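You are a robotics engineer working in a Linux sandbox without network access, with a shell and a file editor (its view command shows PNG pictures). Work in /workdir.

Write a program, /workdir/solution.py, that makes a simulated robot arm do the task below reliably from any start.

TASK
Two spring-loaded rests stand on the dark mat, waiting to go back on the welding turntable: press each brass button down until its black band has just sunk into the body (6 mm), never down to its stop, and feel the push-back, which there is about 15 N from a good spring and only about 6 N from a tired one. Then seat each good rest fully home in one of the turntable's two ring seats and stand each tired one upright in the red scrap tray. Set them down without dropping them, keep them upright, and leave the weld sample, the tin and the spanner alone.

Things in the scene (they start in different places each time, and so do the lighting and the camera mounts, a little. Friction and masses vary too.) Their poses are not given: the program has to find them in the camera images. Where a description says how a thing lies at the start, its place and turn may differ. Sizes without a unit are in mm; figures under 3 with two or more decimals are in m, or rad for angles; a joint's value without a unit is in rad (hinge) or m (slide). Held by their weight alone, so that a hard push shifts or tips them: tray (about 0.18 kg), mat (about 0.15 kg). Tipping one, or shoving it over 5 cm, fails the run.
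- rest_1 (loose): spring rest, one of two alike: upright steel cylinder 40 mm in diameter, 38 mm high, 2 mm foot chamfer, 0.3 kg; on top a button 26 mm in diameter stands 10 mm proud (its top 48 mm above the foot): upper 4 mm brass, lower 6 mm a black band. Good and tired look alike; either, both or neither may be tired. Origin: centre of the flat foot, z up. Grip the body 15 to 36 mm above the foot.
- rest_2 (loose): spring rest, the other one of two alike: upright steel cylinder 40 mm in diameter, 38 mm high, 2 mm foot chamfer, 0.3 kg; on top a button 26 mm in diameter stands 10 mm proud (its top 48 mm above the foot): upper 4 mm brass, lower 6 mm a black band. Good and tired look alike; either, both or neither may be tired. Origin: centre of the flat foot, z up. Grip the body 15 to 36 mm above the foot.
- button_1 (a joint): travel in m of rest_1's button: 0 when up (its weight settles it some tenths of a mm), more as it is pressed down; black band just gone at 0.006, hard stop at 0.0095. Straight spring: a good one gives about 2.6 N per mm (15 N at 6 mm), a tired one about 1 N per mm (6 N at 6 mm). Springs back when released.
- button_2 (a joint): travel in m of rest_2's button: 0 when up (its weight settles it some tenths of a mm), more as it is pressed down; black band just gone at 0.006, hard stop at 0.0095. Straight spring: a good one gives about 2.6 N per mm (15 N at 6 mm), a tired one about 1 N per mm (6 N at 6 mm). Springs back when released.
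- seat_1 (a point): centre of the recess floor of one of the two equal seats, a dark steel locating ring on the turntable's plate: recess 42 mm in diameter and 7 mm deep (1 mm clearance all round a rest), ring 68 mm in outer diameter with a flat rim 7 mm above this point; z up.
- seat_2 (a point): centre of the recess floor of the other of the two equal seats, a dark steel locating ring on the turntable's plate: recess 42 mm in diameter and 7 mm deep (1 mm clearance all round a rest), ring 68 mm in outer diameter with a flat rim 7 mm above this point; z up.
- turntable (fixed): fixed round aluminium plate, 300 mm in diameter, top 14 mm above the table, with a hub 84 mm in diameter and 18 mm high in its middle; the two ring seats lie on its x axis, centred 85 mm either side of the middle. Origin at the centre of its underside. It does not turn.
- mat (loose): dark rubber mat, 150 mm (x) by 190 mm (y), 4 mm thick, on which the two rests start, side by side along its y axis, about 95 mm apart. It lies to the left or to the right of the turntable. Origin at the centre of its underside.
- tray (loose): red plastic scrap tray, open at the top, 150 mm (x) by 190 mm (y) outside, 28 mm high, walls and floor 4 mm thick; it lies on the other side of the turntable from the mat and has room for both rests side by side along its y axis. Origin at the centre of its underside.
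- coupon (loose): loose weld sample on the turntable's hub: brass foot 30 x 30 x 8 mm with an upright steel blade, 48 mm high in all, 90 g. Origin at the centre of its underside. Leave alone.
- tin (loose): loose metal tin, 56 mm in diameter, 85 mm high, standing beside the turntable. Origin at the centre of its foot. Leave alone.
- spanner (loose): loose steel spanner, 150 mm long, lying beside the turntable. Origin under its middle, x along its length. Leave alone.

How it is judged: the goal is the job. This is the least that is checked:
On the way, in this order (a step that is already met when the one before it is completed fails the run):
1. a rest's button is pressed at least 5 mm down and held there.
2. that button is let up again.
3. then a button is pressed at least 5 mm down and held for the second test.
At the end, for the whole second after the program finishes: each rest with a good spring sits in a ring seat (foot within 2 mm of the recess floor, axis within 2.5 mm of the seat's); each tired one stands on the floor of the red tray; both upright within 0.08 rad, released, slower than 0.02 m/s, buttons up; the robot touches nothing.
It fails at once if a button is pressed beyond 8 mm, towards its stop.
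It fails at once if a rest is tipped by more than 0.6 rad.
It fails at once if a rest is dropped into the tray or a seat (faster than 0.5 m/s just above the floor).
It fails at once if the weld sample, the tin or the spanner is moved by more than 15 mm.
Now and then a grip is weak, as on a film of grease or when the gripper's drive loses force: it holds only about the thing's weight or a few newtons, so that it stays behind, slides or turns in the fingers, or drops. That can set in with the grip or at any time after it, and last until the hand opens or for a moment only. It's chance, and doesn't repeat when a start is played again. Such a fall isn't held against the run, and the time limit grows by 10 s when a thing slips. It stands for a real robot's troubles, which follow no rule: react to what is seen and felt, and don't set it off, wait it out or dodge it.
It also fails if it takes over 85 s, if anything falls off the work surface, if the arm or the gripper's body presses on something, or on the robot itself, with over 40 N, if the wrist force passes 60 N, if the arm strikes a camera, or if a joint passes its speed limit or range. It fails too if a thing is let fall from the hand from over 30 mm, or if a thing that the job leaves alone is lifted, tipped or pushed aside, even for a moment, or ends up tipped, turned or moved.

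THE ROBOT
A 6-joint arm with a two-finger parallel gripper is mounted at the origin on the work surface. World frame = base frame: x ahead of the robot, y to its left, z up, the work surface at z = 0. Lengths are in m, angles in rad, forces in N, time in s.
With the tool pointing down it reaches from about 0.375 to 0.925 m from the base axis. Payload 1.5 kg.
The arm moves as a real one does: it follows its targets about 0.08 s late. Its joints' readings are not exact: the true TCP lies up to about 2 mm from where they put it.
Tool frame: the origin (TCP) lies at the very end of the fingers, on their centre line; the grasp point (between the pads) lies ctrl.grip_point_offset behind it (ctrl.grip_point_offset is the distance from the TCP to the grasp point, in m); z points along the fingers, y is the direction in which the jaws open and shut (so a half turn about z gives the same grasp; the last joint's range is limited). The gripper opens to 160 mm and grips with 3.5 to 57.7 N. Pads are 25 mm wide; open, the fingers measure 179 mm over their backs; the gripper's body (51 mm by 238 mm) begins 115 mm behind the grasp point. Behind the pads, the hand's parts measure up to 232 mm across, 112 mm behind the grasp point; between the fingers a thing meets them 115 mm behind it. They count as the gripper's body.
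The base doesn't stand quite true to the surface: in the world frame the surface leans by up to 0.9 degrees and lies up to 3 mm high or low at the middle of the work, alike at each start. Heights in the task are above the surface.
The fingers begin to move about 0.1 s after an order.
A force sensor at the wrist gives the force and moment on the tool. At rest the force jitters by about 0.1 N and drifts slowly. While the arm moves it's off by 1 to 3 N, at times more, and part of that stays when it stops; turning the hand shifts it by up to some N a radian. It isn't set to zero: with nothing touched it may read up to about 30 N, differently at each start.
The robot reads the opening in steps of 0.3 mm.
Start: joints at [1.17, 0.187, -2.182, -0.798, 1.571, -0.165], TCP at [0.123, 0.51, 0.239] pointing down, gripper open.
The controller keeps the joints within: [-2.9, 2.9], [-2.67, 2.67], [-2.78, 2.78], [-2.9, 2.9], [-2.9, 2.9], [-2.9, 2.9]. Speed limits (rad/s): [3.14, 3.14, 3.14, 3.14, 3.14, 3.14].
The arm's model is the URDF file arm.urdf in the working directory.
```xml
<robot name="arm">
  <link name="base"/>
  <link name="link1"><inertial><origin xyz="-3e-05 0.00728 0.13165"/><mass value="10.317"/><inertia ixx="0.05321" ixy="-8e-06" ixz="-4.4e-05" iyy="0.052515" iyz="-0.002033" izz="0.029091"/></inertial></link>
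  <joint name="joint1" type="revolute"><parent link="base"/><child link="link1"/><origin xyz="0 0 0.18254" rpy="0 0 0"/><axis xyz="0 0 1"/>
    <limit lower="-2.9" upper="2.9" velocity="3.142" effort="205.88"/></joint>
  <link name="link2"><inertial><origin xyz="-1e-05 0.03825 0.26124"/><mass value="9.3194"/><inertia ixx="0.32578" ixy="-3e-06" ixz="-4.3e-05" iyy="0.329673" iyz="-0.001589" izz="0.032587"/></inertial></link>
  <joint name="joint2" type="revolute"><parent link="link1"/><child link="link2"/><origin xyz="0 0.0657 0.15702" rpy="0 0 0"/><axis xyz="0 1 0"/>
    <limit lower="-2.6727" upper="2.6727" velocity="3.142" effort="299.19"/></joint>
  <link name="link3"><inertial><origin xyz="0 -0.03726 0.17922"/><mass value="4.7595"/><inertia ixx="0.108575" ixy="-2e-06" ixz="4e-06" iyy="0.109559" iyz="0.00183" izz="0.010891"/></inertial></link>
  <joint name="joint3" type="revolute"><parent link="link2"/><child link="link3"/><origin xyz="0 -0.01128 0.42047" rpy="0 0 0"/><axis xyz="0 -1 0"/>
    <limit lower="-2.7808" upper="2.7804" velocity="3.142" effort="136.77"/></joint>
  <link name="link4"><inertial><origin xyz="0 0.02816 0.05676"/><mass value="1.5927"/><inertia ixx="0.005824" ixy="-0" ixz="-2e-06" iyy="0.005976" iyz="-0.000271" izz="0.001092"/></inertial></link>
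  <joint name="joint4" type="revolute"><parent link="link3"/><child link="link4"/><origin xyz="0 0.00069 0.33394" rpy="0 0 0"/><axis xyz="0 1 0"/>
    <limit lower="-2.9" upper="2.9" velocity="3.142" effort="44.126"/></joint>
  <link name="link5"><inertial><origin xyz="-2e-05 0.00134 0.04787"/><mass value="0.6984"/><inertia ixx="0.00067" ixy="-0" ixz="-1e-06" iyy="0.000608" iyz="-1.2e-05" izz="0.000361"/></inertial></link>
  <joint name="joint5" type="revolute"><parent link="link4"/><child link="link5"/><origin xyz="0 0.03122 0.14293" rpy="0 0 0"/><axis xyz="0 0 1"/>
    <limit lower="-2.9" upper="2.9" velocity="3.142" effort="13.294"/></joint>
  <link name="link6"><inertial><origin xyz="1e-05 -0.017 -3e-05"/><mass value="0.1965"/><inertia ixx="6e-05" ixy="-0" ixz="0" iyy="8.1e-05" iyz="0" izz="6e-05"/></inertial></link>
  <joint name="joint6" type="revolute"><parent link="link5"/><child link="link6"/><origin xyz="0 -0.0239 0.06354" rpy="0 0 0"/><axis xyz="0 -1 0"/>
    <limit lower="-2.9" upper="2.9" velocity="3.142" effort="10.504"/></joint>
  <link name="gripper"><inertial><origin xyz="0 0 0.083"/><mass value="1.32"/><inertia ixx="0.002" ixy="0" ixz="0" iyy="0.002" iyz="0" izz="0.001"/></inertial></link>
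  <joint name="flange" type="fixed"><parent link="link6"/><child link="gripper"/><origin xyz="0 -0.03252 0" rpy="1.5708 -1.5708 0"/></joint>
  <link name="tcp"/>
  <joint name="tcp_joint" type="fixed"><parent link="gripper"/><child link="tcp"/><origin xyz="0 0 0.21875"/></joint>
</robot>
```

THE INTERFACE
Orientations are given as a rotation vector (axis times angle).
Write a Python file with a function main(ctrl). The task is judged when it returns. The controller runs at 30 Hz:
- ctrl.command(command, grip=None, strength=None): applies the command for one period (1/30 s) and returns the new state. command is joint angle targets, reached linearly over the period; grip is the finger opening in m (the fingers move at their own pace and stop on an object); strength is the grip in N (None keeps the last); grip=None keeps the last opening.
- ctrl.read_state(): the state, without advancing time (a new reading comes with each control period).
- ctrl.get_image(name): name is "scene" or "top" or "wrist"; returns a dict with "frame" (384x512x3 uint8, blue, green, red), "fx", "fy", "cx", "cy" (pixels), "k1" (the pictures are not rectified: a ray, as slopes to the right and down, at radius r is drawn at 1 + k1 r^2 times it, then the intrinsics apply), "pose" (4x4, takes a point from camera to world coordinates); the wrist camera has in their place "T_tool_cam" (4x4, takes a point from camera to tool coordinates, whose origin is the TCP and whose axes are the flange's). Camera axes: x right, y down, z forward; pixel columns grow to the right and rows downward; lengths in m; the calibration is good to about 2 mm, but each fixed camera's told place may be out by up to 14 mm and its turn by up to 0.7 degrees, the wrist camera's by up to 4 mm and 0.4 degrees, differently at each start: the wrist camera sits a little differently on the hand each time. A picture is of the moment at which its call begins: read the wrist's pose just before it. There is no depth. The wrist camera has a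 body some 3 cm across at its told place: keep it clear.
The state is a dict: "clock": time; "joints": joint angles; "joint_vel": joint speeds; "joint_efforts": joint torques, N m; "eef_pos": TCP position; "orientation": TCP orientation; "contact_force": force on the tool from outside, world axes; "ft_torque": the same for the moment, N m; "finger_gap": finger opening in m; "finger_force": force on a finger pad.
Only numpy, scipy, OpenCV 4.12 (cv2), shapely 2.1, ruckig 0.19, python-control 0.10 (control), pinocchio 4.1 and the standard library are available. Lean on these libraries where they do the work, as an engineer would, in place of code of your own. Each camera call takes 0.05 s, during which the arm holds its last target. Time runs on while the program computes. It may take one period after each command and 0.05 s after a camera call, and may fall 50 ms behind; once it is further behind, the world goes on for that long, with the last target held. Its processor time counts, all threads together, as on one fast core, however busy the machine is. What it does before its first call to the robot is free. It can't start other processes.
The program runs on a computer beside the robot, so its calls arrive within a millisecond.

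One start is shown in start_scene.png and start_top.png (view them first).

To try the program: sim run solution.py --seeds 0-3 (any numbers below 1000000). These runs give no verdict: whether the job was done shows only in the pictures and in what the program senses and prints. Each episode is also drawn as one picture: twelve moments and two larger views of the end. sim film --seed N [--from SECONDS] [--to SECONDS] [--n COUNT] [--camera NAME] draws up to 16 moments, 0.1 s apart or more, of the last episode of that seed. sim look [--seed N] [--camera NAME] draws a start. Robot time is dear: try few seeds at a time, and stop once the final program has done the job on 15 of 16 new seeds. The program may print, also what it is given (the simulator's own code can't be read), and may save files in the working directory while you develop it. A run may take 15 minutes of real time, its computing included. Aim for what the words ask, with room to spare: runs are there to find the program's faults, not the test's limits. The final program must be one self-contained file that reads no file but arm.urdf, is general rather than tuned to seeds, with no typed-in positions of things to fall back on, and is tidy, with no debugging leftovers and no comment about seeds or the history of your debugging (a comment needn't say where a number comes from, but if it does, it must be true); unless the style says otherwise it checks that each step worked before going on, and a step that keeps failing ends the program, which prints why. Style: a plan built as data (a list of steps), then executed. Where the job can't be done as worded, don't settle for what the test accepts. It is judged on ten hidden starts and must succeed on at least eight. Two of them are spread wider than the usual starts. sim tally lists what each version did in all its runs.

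View /workdir/start_scene.png

View /workdir/start_top.png

```bash
cd /workdir; ls -la; cat arm.urdf | head -50; sim --help; nproc; python -V
```

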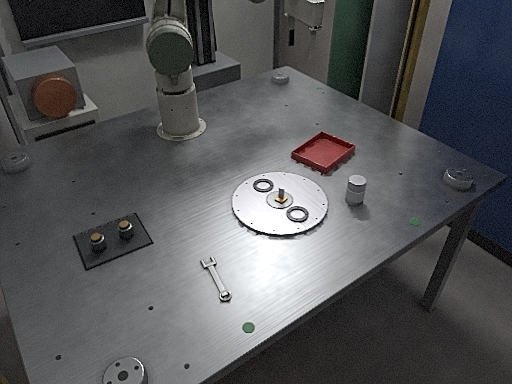

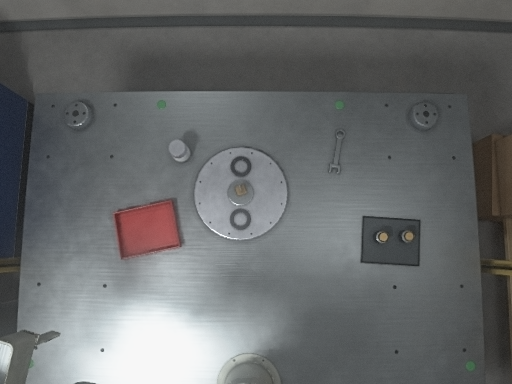

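```text
total 548
drwxr-xr-x  3 agent agent   4096 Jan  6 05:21 .
drwxr-xr-x 23 root  root    4096 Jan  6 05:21 ..
-rw-r--r--  1 agent agent   3054 Jan  1  1970 arm.urdf
drwxr-xr-x  2 agent agent   4096 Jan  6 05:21 pics
-rw-r--r--  1 agent agent 317569 Jan  1  1970 start_scene.png
-rw-r--r--  1 agent agent 224563 Jan  1  1970 start_top.png
<robot name="arm">
  <link name="base"/>
  <link name="link1"><inertial><origin xyz="-3e-05 0.00728 0.13165"/><mass value="10.317"/><inertia ixx="0.05321" ixy="-8e-06" ixz="-4.4e-05" iyy="0.052515" iyz="-0.002033" izz="0.029091"/></inertial></link>
  <joint name="joint1" type="revolute"><parent link="base"/><child link="link1"/><origin xyz="0 0 0.18254" rpy="0 0 0"/><axis xyz="0 0 1"/>
    <limit lower="-2.9" upper="2.9" velocity="3.142" effort="205.88"/></joint>
  <link name="link2"><inertial><origin xyz="-1e-05 0.03825 0.26124"/><mass value="9.3194"/><inertia ixx="0.32578" ixy="-3e-06" ixz="-4.3e-05" iyy="0.329673" iyz="-0.001589" izz="0.032587"/></inertial></link>
  <joint name="joint2" type="revolute"><parent link="link1"/><child link="link2"/><origin xyz="0 0.0657 0.15702" rpy="0 0 0"/><axis xyz="0 1 0"/>
    <limit lower="-2.6727" upper="2.6727" velocity="3.142" effort="299.19"/></joint>
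  <link name="link3"><inertial><origin xyz="0 -0.03726 0.17922"/><mass value="4.7595"/><inertia ixx="0.108575" ixy="-2e-06" ixz="4e-06" iyy="0.109559" iyz="0.00183" izz="0.010891"/></inertial></link>
  <joint name="joint3" type="revolute"><parent link="link2"/><child link="link3"/><origin xyz="0 -0.01128 0.42047" rpy="0 0 0"/><axis xyz="0 -1 0"/>
    <limit lower="-2.7808" upper="2.7804" velocity="3.142" effort="136.77"/></joint>
  <link name="link4"><inertial><origin xyz="0 0.02816 0.05676"/><mass value="1.5927"/><inertia ixx="0.005824" ixy="-0" ixz="-2e-06" iyy="0.005976" iyz="-0.000271" izz="0.001092"/></inertial></link>
  <joint name="joint4" type="revolute"><parent link="link3"/><child link="link4"/><origin xyz="0 0.00069 0.33394" rpy="0 0 0"/><axis xyz="0 1 0"/>
    <limit lower="-2.9" upper="2.9" velocity="3.142" effort="44.126"/></joint>
  <link name="link5"><inertial><origin xyz="-2e-05 0.00134 0.04787"/><mass value="0.6984"/><inertia ixx="0.00067" ixy="-0" ixz="-1e-06" iyy="0.000608" iyz="-1.2e-05" izz="0.000361"/></inertial></link>
  <joint name="joint5" type="revolute"><parent link="link4"/><child link="link5"/><origin xyz="0 0.03122 0.14293" rpy="0 0 0"/><axis xyz="0 0 1"/>
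    <limit lower="-2.9" upper="2.9" velocity="3.142" effort="13.294"/></joint>
  <link name="link6"><inertial><origin xyz="1e-05 -0.017 -3e-05"/><mass value="0.1965"/><inertia ixx="6e-05" ixy="-0" ixz="0" iyy="8.1e-05" iyz="0" izz="6e-05"/></inertial></link>
  <joint name="joint6" type="revolute"><parent link="link5"/><child link="link6"/><origin xyz="0 -0.0239 0.06354" rpy="0 0 0"/><axis xyz="0 -1 0"/>
    <limit lower="-2.9" upper="2.9" velocity="3.142" effort="10.504"/></joint>
  <link name="gripper"><inertial><origin xyz="0 0 0.083"/><mass value="1.32"/><inertia ixx="0.002" ixy="0" ixz="0" iyy="0.002" iyz="0" izz="0.001"/></inertial></link>
  <joint name="flange" type="fixed"><parent link="link6"/><child link="gripper"/><origin xyz="0 -0.03252 0" rpy="1.5708 -1.5708 0"/></joint>
  <link name="tcp"/>
  <joint name="tcp_joint" type="fixed"><parent link="gripper"/><child link="tcp"/><origin xyz="0 0 0.21875"/></joint>
</robot>usage: sim [-h] {run,look,film,tally} ...

positional arguments:
  {run,look,film,tally}

options:
  -h, --help            show this help message and exit
4
Python 3.13.15
```

```bash
cd /workdir; sim run --help; sim look --help; sim film --help; ls pics; sim look --seed 1; sim look --seed 2 --camera wrist; ls pics
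```

```text
usage: sim run [-h] [--seeds SEEDS] [--film] program

positional arguments:
  program

options:
  -h, --help     show this help message and exit
  --seeds SEEDS
  --film
usage: sim look [-h] [--seed SEED] [--camera CAMERA]

options:
  -h, --help       show this help message and exit
  --seed SEED
  --camera CAMERA
usage: sim film [-h] [--seed SEED] [--from START] [--to STOP] [--n N]
                [--camera CAMERA]

options:
  -h, --help       show this help message and exit
  --seed SEED
  --from START
  --to STOP
  --n N
  --camera CAMERA
picture: /workdir/pics/look_1.png
picture: /workdir/pics/look_2.png
look_1.png
look_2.png
```

View /workdir/pics/look_1.png

View /workdir/pics/look_2.png

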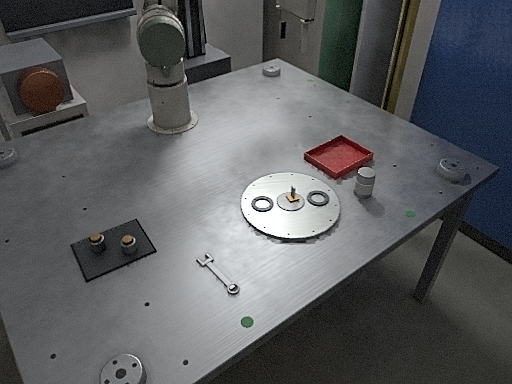

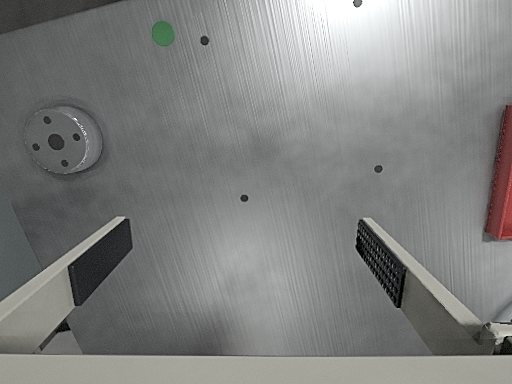

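```bash
cd /workdir; mkdir -p dev; cat > dev/p0.py <<'E'
import numpy as np, pickle, time
def main(ctrl):
    np.set_printoptions(precision=4,suppress=True)
    s=ctrl.read_state(); print(s, ctrl.grip_point_offset, [a for a in dir(ctrl) if not a.startswith('_')])
    d={'s':s}
    for n in ('top','scene','wrist'):
        im=ctrl.get_image(n); d[n]=im
        print(n,{k:v for k,v in im.items() if k!='frame'})
    pickle.dump(d,open('/workdir/dev/p0_%d.pkl'%int(time.time()*1000),'wb'))
E
sim run dev/p0.py --seeds 0-1; ls dev pics; for s in 2 3 4 5 6 7 8 9 10; do sim look --seed $s --camera top; done
python -c "
import cv2,numpy as np
I=[cv2.imread(f'pics/look_{s}.png') for s in range(2,11)]
cv2.imwrite('dev/m.png',np.vstack([np.hstack(I[i:i+3]) for i in (0,3,6)]))"
```

View /workdir/dev/m.png

```text
seed 0: ran (1.45 s)
  peaks (forces smoothed over 0.04 s; joint_speed as a share of its limit): {'wrist_N': 0.43, 'joint_speed': 0.0}
  printed:
    {'clock': 0.0, 'joints': array([ 1.1698,  0.1923, -2.1896, -0.7919,  1.5709, -0.1652]), 'joint_vel': array([ 0.0002, -0.0012,  0.001 , -0.002 , -0.0015, -0.0001]), 'joint_efforts': array([ -0.2361, -31.3477,  19.6486,  -5.1011,  -0.0197,   0.0058]), 'eef_pos': array([0.1201, 0.5046, 0.2311]), 'orientation': array([ 2.46  ,  1.939 , -0.0264]), 'contact_force': array([  4.7768,   9.2572, -15.5106]), 'ft_torque': array([ 0.2538, -0.2976, -0.0986]), 'finger_force': 0.0, 'finger_gap': 0.159929} 0.0115 ['Unreachable', 'command', 'get_image', 'grip_point_offset', 'read_state']
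    top {'fx': 372.62483508868803, 'fy': 372.62483508868803, 'cx': 257.68629871375174, 'cy': 195.74411972237093, 'k1': -0.07104724498215631, 'pose': array([[-0.013 , -0.9896,  0.1433,  0.4152],
           [-0.9999,  0.0119, -0.0087, -0.0326],
           [ 0.0069, -0.1434, -0.9896,  1.1972],
           [ 0.    ,  0.    ,  0.    ,  1.    ]])}
    scene {'fx': 411.4514038581262, 'fy': 411.4514038581262, 'cx': 255.1405223052033, 'cy': 187.4699430962778, 'k1': -0.04311567732618285, 'pose': array([[ 0.5938,  0.522 , -0.6122,  1.3282],
           [ 0.8046, -0.3869,  0.4505, -0.5883],
           [-0.0017, -0.7601, -0.6498,  0.8653],
           [ 0.    ,  0.    ,  0.    ,  1.    ]])}
    wrist {'fx': 301.48407326357085, 'fy': 301.48407326357085, 'cx': 257.84747898748213, 'cy': 189.22462891894546, 'k1': -0.013209903156736992, 'T_tool_cam': array([[ 0.0007, -0.9655, -0.2602,  0.0834],
           [ 1.    ,  0.0006,  0.0004,  0.0099],
           [-0.0002, -0.2602,  0.9655, -0.1977],
           [ 0.    ,  0.    ,  0.    ,  1.    ]])}
seed 1: ran (1.45 s)
  peaks (forces smoothed over 0.04 s; joint_speed as a share of its limit): {'wrist_N': 0.43, 'joint_speed': 0.0}
  printed:
    {'clock': 0.0, 'joints': array([ 1.1698,  0.1923, -2.1896, -0.7919,  1.5709, -0.1652]), 'joint_vel': array([-0.0005, -0.0007,  0.0012, -0.0016,  0.0004,  0.0008]), 'joint_efforts': array([ -0.233 , -31.3667,  19.6557,  -5.0989,  -0.0037,   0.0135]), 'eef_pos': array([0.1201, 0.5046, 0.2311]), 'orientation': array([ 2.46  ,  1.939 , -0.0265]), 'contact_force': array([ 1.3996, -8.7708, -3.9981]), 'ft_torque': array([-0.0976,  0.0305, -0.0895]), 'finger_force': 0.0, 'finger_gap': 0.159929} 0.0115 ['Unreachable', 'command', 'get_image', 'grip_point_offset', 'read_state']
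    top {'fx': 372.62483508868803, 'fy': 372.62483508868803, 'cx': 257.68629871375174, 'cy': 195.74411972237093, 'k1': -0.07104724498215631, 'pose': array([[-0.0197, -0.9881,  0.1526,  0.3879],
           [-0.9998,  0.02  ,  0.0004, -0.0189],
           [-0.0034, -0.1525, -0.9883,  1.2119],
           [ 0.    ,  0.    ,  0.    ,  1.    ]])}
    scene {'fx': 411.4514038581262, 'fy': 411.4514038581262, 'cx': 255.1405223052033, 'cy': 187.4699430962778, 'k1': -0.04311567732618285, 'pose': array([[ 0.6061,  0.504 , -0.6154,  1.3343],
           [ 0.7954, -0.3794,  0.4726, -0.6077],
           [ 0.0047, -0.7759, -0.6308,  0.8193],
           [ 0.    ,  0.    ,  0.    ,  1.    ]])}
    wrist {'fx': 301.48407326357085, 'fy': 301.48407326357085, 'cx': 257.84747898748213, 'cy': 189.22462891894546, 'k1': -0.013209903156736992, 'T_tool_cam': array([[ 0.0007, -0.9655, -0.2602,  0.0834],
           [ 1.    ,  0.0006,  0.0004,  0.0099],
           [-0.0002, -0.2602,  0.9655, -0.1977],
           [ 0.    ,  0.    ,  0.    ,  1.    ]])}
2 run
dev:
p0.py
p0_1799212937492.pkl
p0_1799212937957.pkl

pics:
look_1.png
look_2.png
picture: /workdir/pics/look_3.png
picture: /workdir/pics/look_4.png
picture: /workdir/pics/look_5.png
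picture: /workdir/pics/look_6.png
picture: /workdir/pics/look_7.png
picture: /workdir/pics/look_8.png
picture: /workdir/pics/look_9.png
picture: /workdir/pics/look_10.png
picture: /workdir/pics/look_11.png
```

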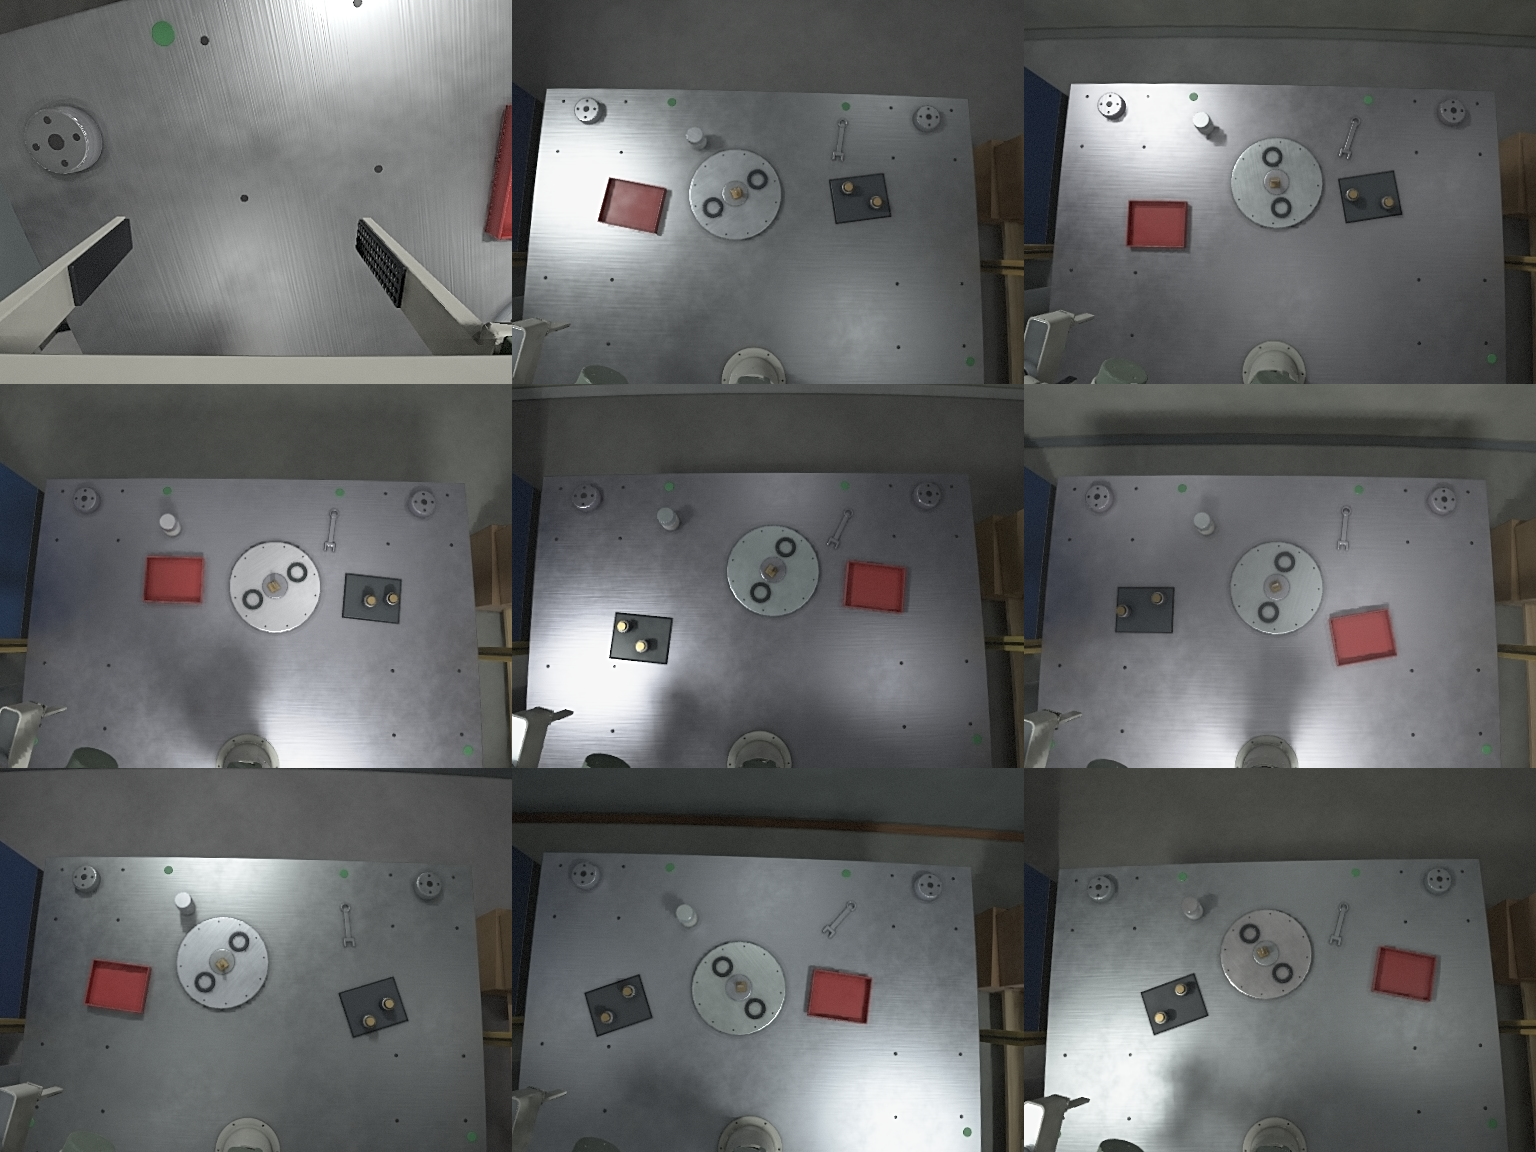

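```bash
cd /workdir; cat > dev/base.py <<'E'
import numpy as np, cv2, pinocchio as pin
from ruckig import InputParameter, Ruckig, Trajectory
from scipy.spatial.transform import Rotation
DT=1/30
class Camera:
    def __init__(s, shot, pose):
        s.frame=shot['frame']; s.f=np.array([shot['fx'],shot['fy']]); s.c=np.array([shot['cx'],shot['cy']]); s.k1=shot['k1']; s.pose=np.array(pose)
    def project(s,p):
        p=(np.asarray(p)-s.pose[:3,3])@s.pose[:3,:3]
        r=p[...,:2]/p[...,2:]
        return r*(1+s.k1*(r*r).sum(-1,keepdims=True))*s.f+s.c
    def plan(s,lo,hi,z,res):
        x,y=np.meshgrid(np.arange(lo[0],hi[0],res),np.arange(lo[1],hi[1],res))
        uv=s.project(np.dstack([x,y,np.full_like(x,z)])).astype(np.float32)
        return cv2.remap(s.frame,uv,None,cv2.INTER_LINEAR)
    def on_plane(s,uv,z):
        d=(np.asarray(uv,float)-s.c)/s.f; r=d
        for _ in range(6): r=d/(1+s.k1*(r*r).sum(-1,keepdims=True))
        ray=np.concatenate([r,np.ones_like(r[...,:1])],-1)@s.pose[:3,:3].T
        return s.pose[:3,3]+ray*(z-s.pose[2,3])/ray[...,2:]
def down(yaw):
    c,s=np.cos(yaw),np.sin(yaw)
    return np.array([[c,s,0],[s,-c,0],[0,0,-1.]])
class Arm:
    def __init__(s,ctrl):
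        s.m=pin.buildModelFromUrdf('/workdir/arm.urdf'); s.d=s.m.createData(); s.t=s.m.getFrameId('tcp')
        s.ctrl=ctrl; s.s=ctrl.read_state(); s.q=np.array(s.s['joints']); s.log=[]
        T=s.fk(s.q); s.goal=np.r_[T[:3,3],np.arctan2(T[1,0],T[0,0])]
        s.K=np.array([5900,5900,2580,836,1e9,1e9]); s.tag=''
    def fk(s,q):
        pin.framesForwardKinematics(s.m,s.d,q); return s.d.oMf[s.t].homogeneous.copy()
    def ik(s,g,q):
        R=down(g[3]); q=q.copy()
        for _ in range(20):
            T=s.fk(q); e=np.r_[g[:3]-T[:3,3],pin.log3(R@T[:3,:3].T)]
            if abs(e).max()<1e-6: break
            J=pin.computeFrameJacobian(s.m,s.d,q,s.t,pin.LOCAL_WORLD_ALIGNED); q+=np.linalg.solve(J,e)
        return q
    def step(s,g=None,**k):
        if g is not None: s.goal=np.array(g); s.q=s.ik(s.goal,s.q)
        c=s.q+pin.computeGeneralizedGravity(s.m,s.d,s.q)/s.K*s.ff
        s.s=s.ctrl.command(c,**k); s.log.append((s.tag,s.goal.copy(),s.q.copy(),c,s.s))
    ff=0
    def move(s,g,v=.5,a=1.5):
        i=InputParameter(4); i.current_position=list(s.goal); i.target_position=list(g)
        i.max_velocity=[v]*3+[1.8]; i.max_acceleration=[a]*3+[5]; i.max_jerk=[a*6]*3+[30]
        t=Trajectory(4); Ruckig(4).calculate(i,t)
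        for u in np.arange(DT,t.duration+DT,DT): s.step(t.at_time(min(u,t.duration))[0])
    def wait(s,t,**k):
        for _ in range(round(t/DT)): s.step(**k)
    def look(s):
        st=s.ctrl.read_state(); sh=s.ctrl.get_image('wrist'); T=s.fk(np.array(st['joints']))
        return sh,T
def brass(im):
    h=cv2.cvtColor(im,cv2.COLOR_BGR2HSV); return cv2.inRange(h,(10,60,70),(32,255,255))
def coarse(cam):
    lo=np.array([.25,-.65]); hi=np.array([1.0,.65]); res=.002
    im=cam.plan(lo,hi,.052,res)
    n,l,st,c=cv2.connectedComponentsWithStats(brass(im))
    pts=[lo+c[i]*res for i in range(1,n) if 50<st[i,4]<400]
    b=min(((a,b) for i,a in enumerate(pts) for b in pts[:i]),key=lambda p:abs(np.linalg.norm(p[0]-p[1])-.1))
    im=cam.plan(lo,hi,.021,res); g=cv2.cvtColor(im,cv2.COLOR_BGR2GRAY)
    y,x=np.mgrid[-21:22,-21:22]*res; r=np.hypot(x,y); t=1-((r>.021)&(r<.034)).astype(np.float32)
    m=cv2.matchTemplate(g.astype(np.float32),t,cv2.TM_CCOEFF_NORMED); S=[]
    for _ in range(2):
        _,v,_,p=cv2.minMaxLoc(m); S.append(lo+(np.array(p)+21)*res); cv2.circle(m,p,20,0,-1)
    h=cv2.cvtColor(im,cv2.COLOR_BGR2HSV); red=cv2.inRange(h,(0,70,50),(6,255,255))|cv2.inRange(h,(170,70,50),(180,255,255))
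    cs=max(cv2.findContours(red,0,1)[0],key=cv2.contourArea); rc=cv2.minAreaRect(cs)
    return b,S,lo+np.array(rc[0])*res
E
cat > dev/p1_main.py <<'E'
import pickle,time
def main(ctrl):
    np.set_printoptions(precision=4,suppress=True)
    a=Arm(ctrl); top=ctrl.get_image('top'); B,S,Tr=coarse(Camera(top,top['pose'])); print(B,S,Tr)
    V=[]
    def shot(tag):
        sh,T=a.look(); V.append((tag,sh,T)); return Camera(sh,T@sh['T_tool_cam'])
    try:
        a.wait(1.5)
        a.move([*Tr,.16,np.arctan2(Tr[1],Tr[0])]); a.wait(.5); shot('tray')
        c=np.mean(S,0); az=np.arctan2(c[1],c[0])
        for dy in (-1.57,0,1.57):
            a.move([*c,.12,az+dy]); a.wait(.6); shot('seats')
        for p in S:
            a.move([*p,.12,az]); a.wait(.6); shot('seat')
        c=np.mean(B,0); az=np.arctan2(c[1],c[0])
        a.move([*c,.12,az])
        P=[]
        for dy in (-1.57,1.57,0):
            a.move([*c,.10,az+dy]); a.wait(.6); cam=shot('mat')
            n,l,st,cc=cv2.connectedComponentsWithStats(brass(cam.frame))
            pts=[cam.on_plane(cc[i],.05) for i in range(1,n) if st[i,4]>300]
            P.append([min(pts,key=lambda p:np.linalg.norm(p[:2]-b)) for b in B]); print(P[-1])
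        P=np.mean(P[:2],0)
        a.wait(1.5,grip=0,strength=20)
        for p,v in zip(P,(.004,.008)):
            a.tag='go'
            a.move([*p[:2],.09,az]); a.wait(.5); shot('above')
            a.move([*p[:2],.07,az]); a.wait(.5)
            e=a.goal[:3]-a.s['eef_pos']; print('err',e)
            a.move([*(p[:2]+e[:2]),.062+e[2],az]);a.tag='press%g'%v; a.wait(.7); f0=a.s['contact_force'][2]
            while a.s['contact_force'][2]-f0<5 and a.s['eef_pos'][2]>.040: a.step(a.goal-[0,0,v*DT,0])
            a.wait(1); shot('pressed')
            for _ in range(int(.012/v/DT)): a.step(a.goal+[0,0,v*DT,0])
            a.wait(.7); a.tag='go'; a.move([*p[:2],.09,az])
        a.wait(1.2,grip=.07); p=P[0]
        a.move([*(p[:2]+e[:2]),.09,az]); a.move([*(p[:2]+e[:2]),.018+e[2],az],v=.1); a.tag='grip'; a.wait(.4); shot('pregrip')
        a.wait(1,grip=0,strength=35); shot('grip'); a.move(a.goal+[0,0,.02,0],v=.1); a.wait(.7); shot('lift')
        a.move(a.goal-[0,0,.02,0],v=.02); a.wait(.5); a.wait(.7,grip=.07)
    finally:
        pickle.dump(dict(top=top,V=V,log=a.log),open('/workdir/dev/p1.pkl','wb'))
E
cat dev/base.py dev/p1_main.py > dev/p1.py; sim run dev/p1.py --seeds 0
```

```text
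seed 0: ran (51.35 s)
  peaks (forces smoothed over 0.04 s; joint_speed as a share of its limit): {'wrist_N': 10.39, 'joint_speed': 0.61}
  printed:
    (array([ 0.4789, -0.2607]), array([ 0.5162, -0.35  ])) [array([0.54 , 0.098]), array([ 0.606, -0.058])] [0.5726 0.3082]
    [array([ 0.4748, -0.2561,  0.05  ]), array([ 0.5132, -0.3467,  0.05  ])]
    [array([ 0.4698, -0.2613,  0.05  ]), array([ 0.5082, -0.352 ,  0.05  ])]
    [array([ 0.4694, -0.2562,  0.05  ]), array([ 0.5078, -0.3469,  0.05  ])]
    err [-0.      0.     -0.0001]
    err [-0.0002  0.0001 -0.0002]
seed 0 drawn, picture: /workdir/pics/film_3_0.png
1 run
```

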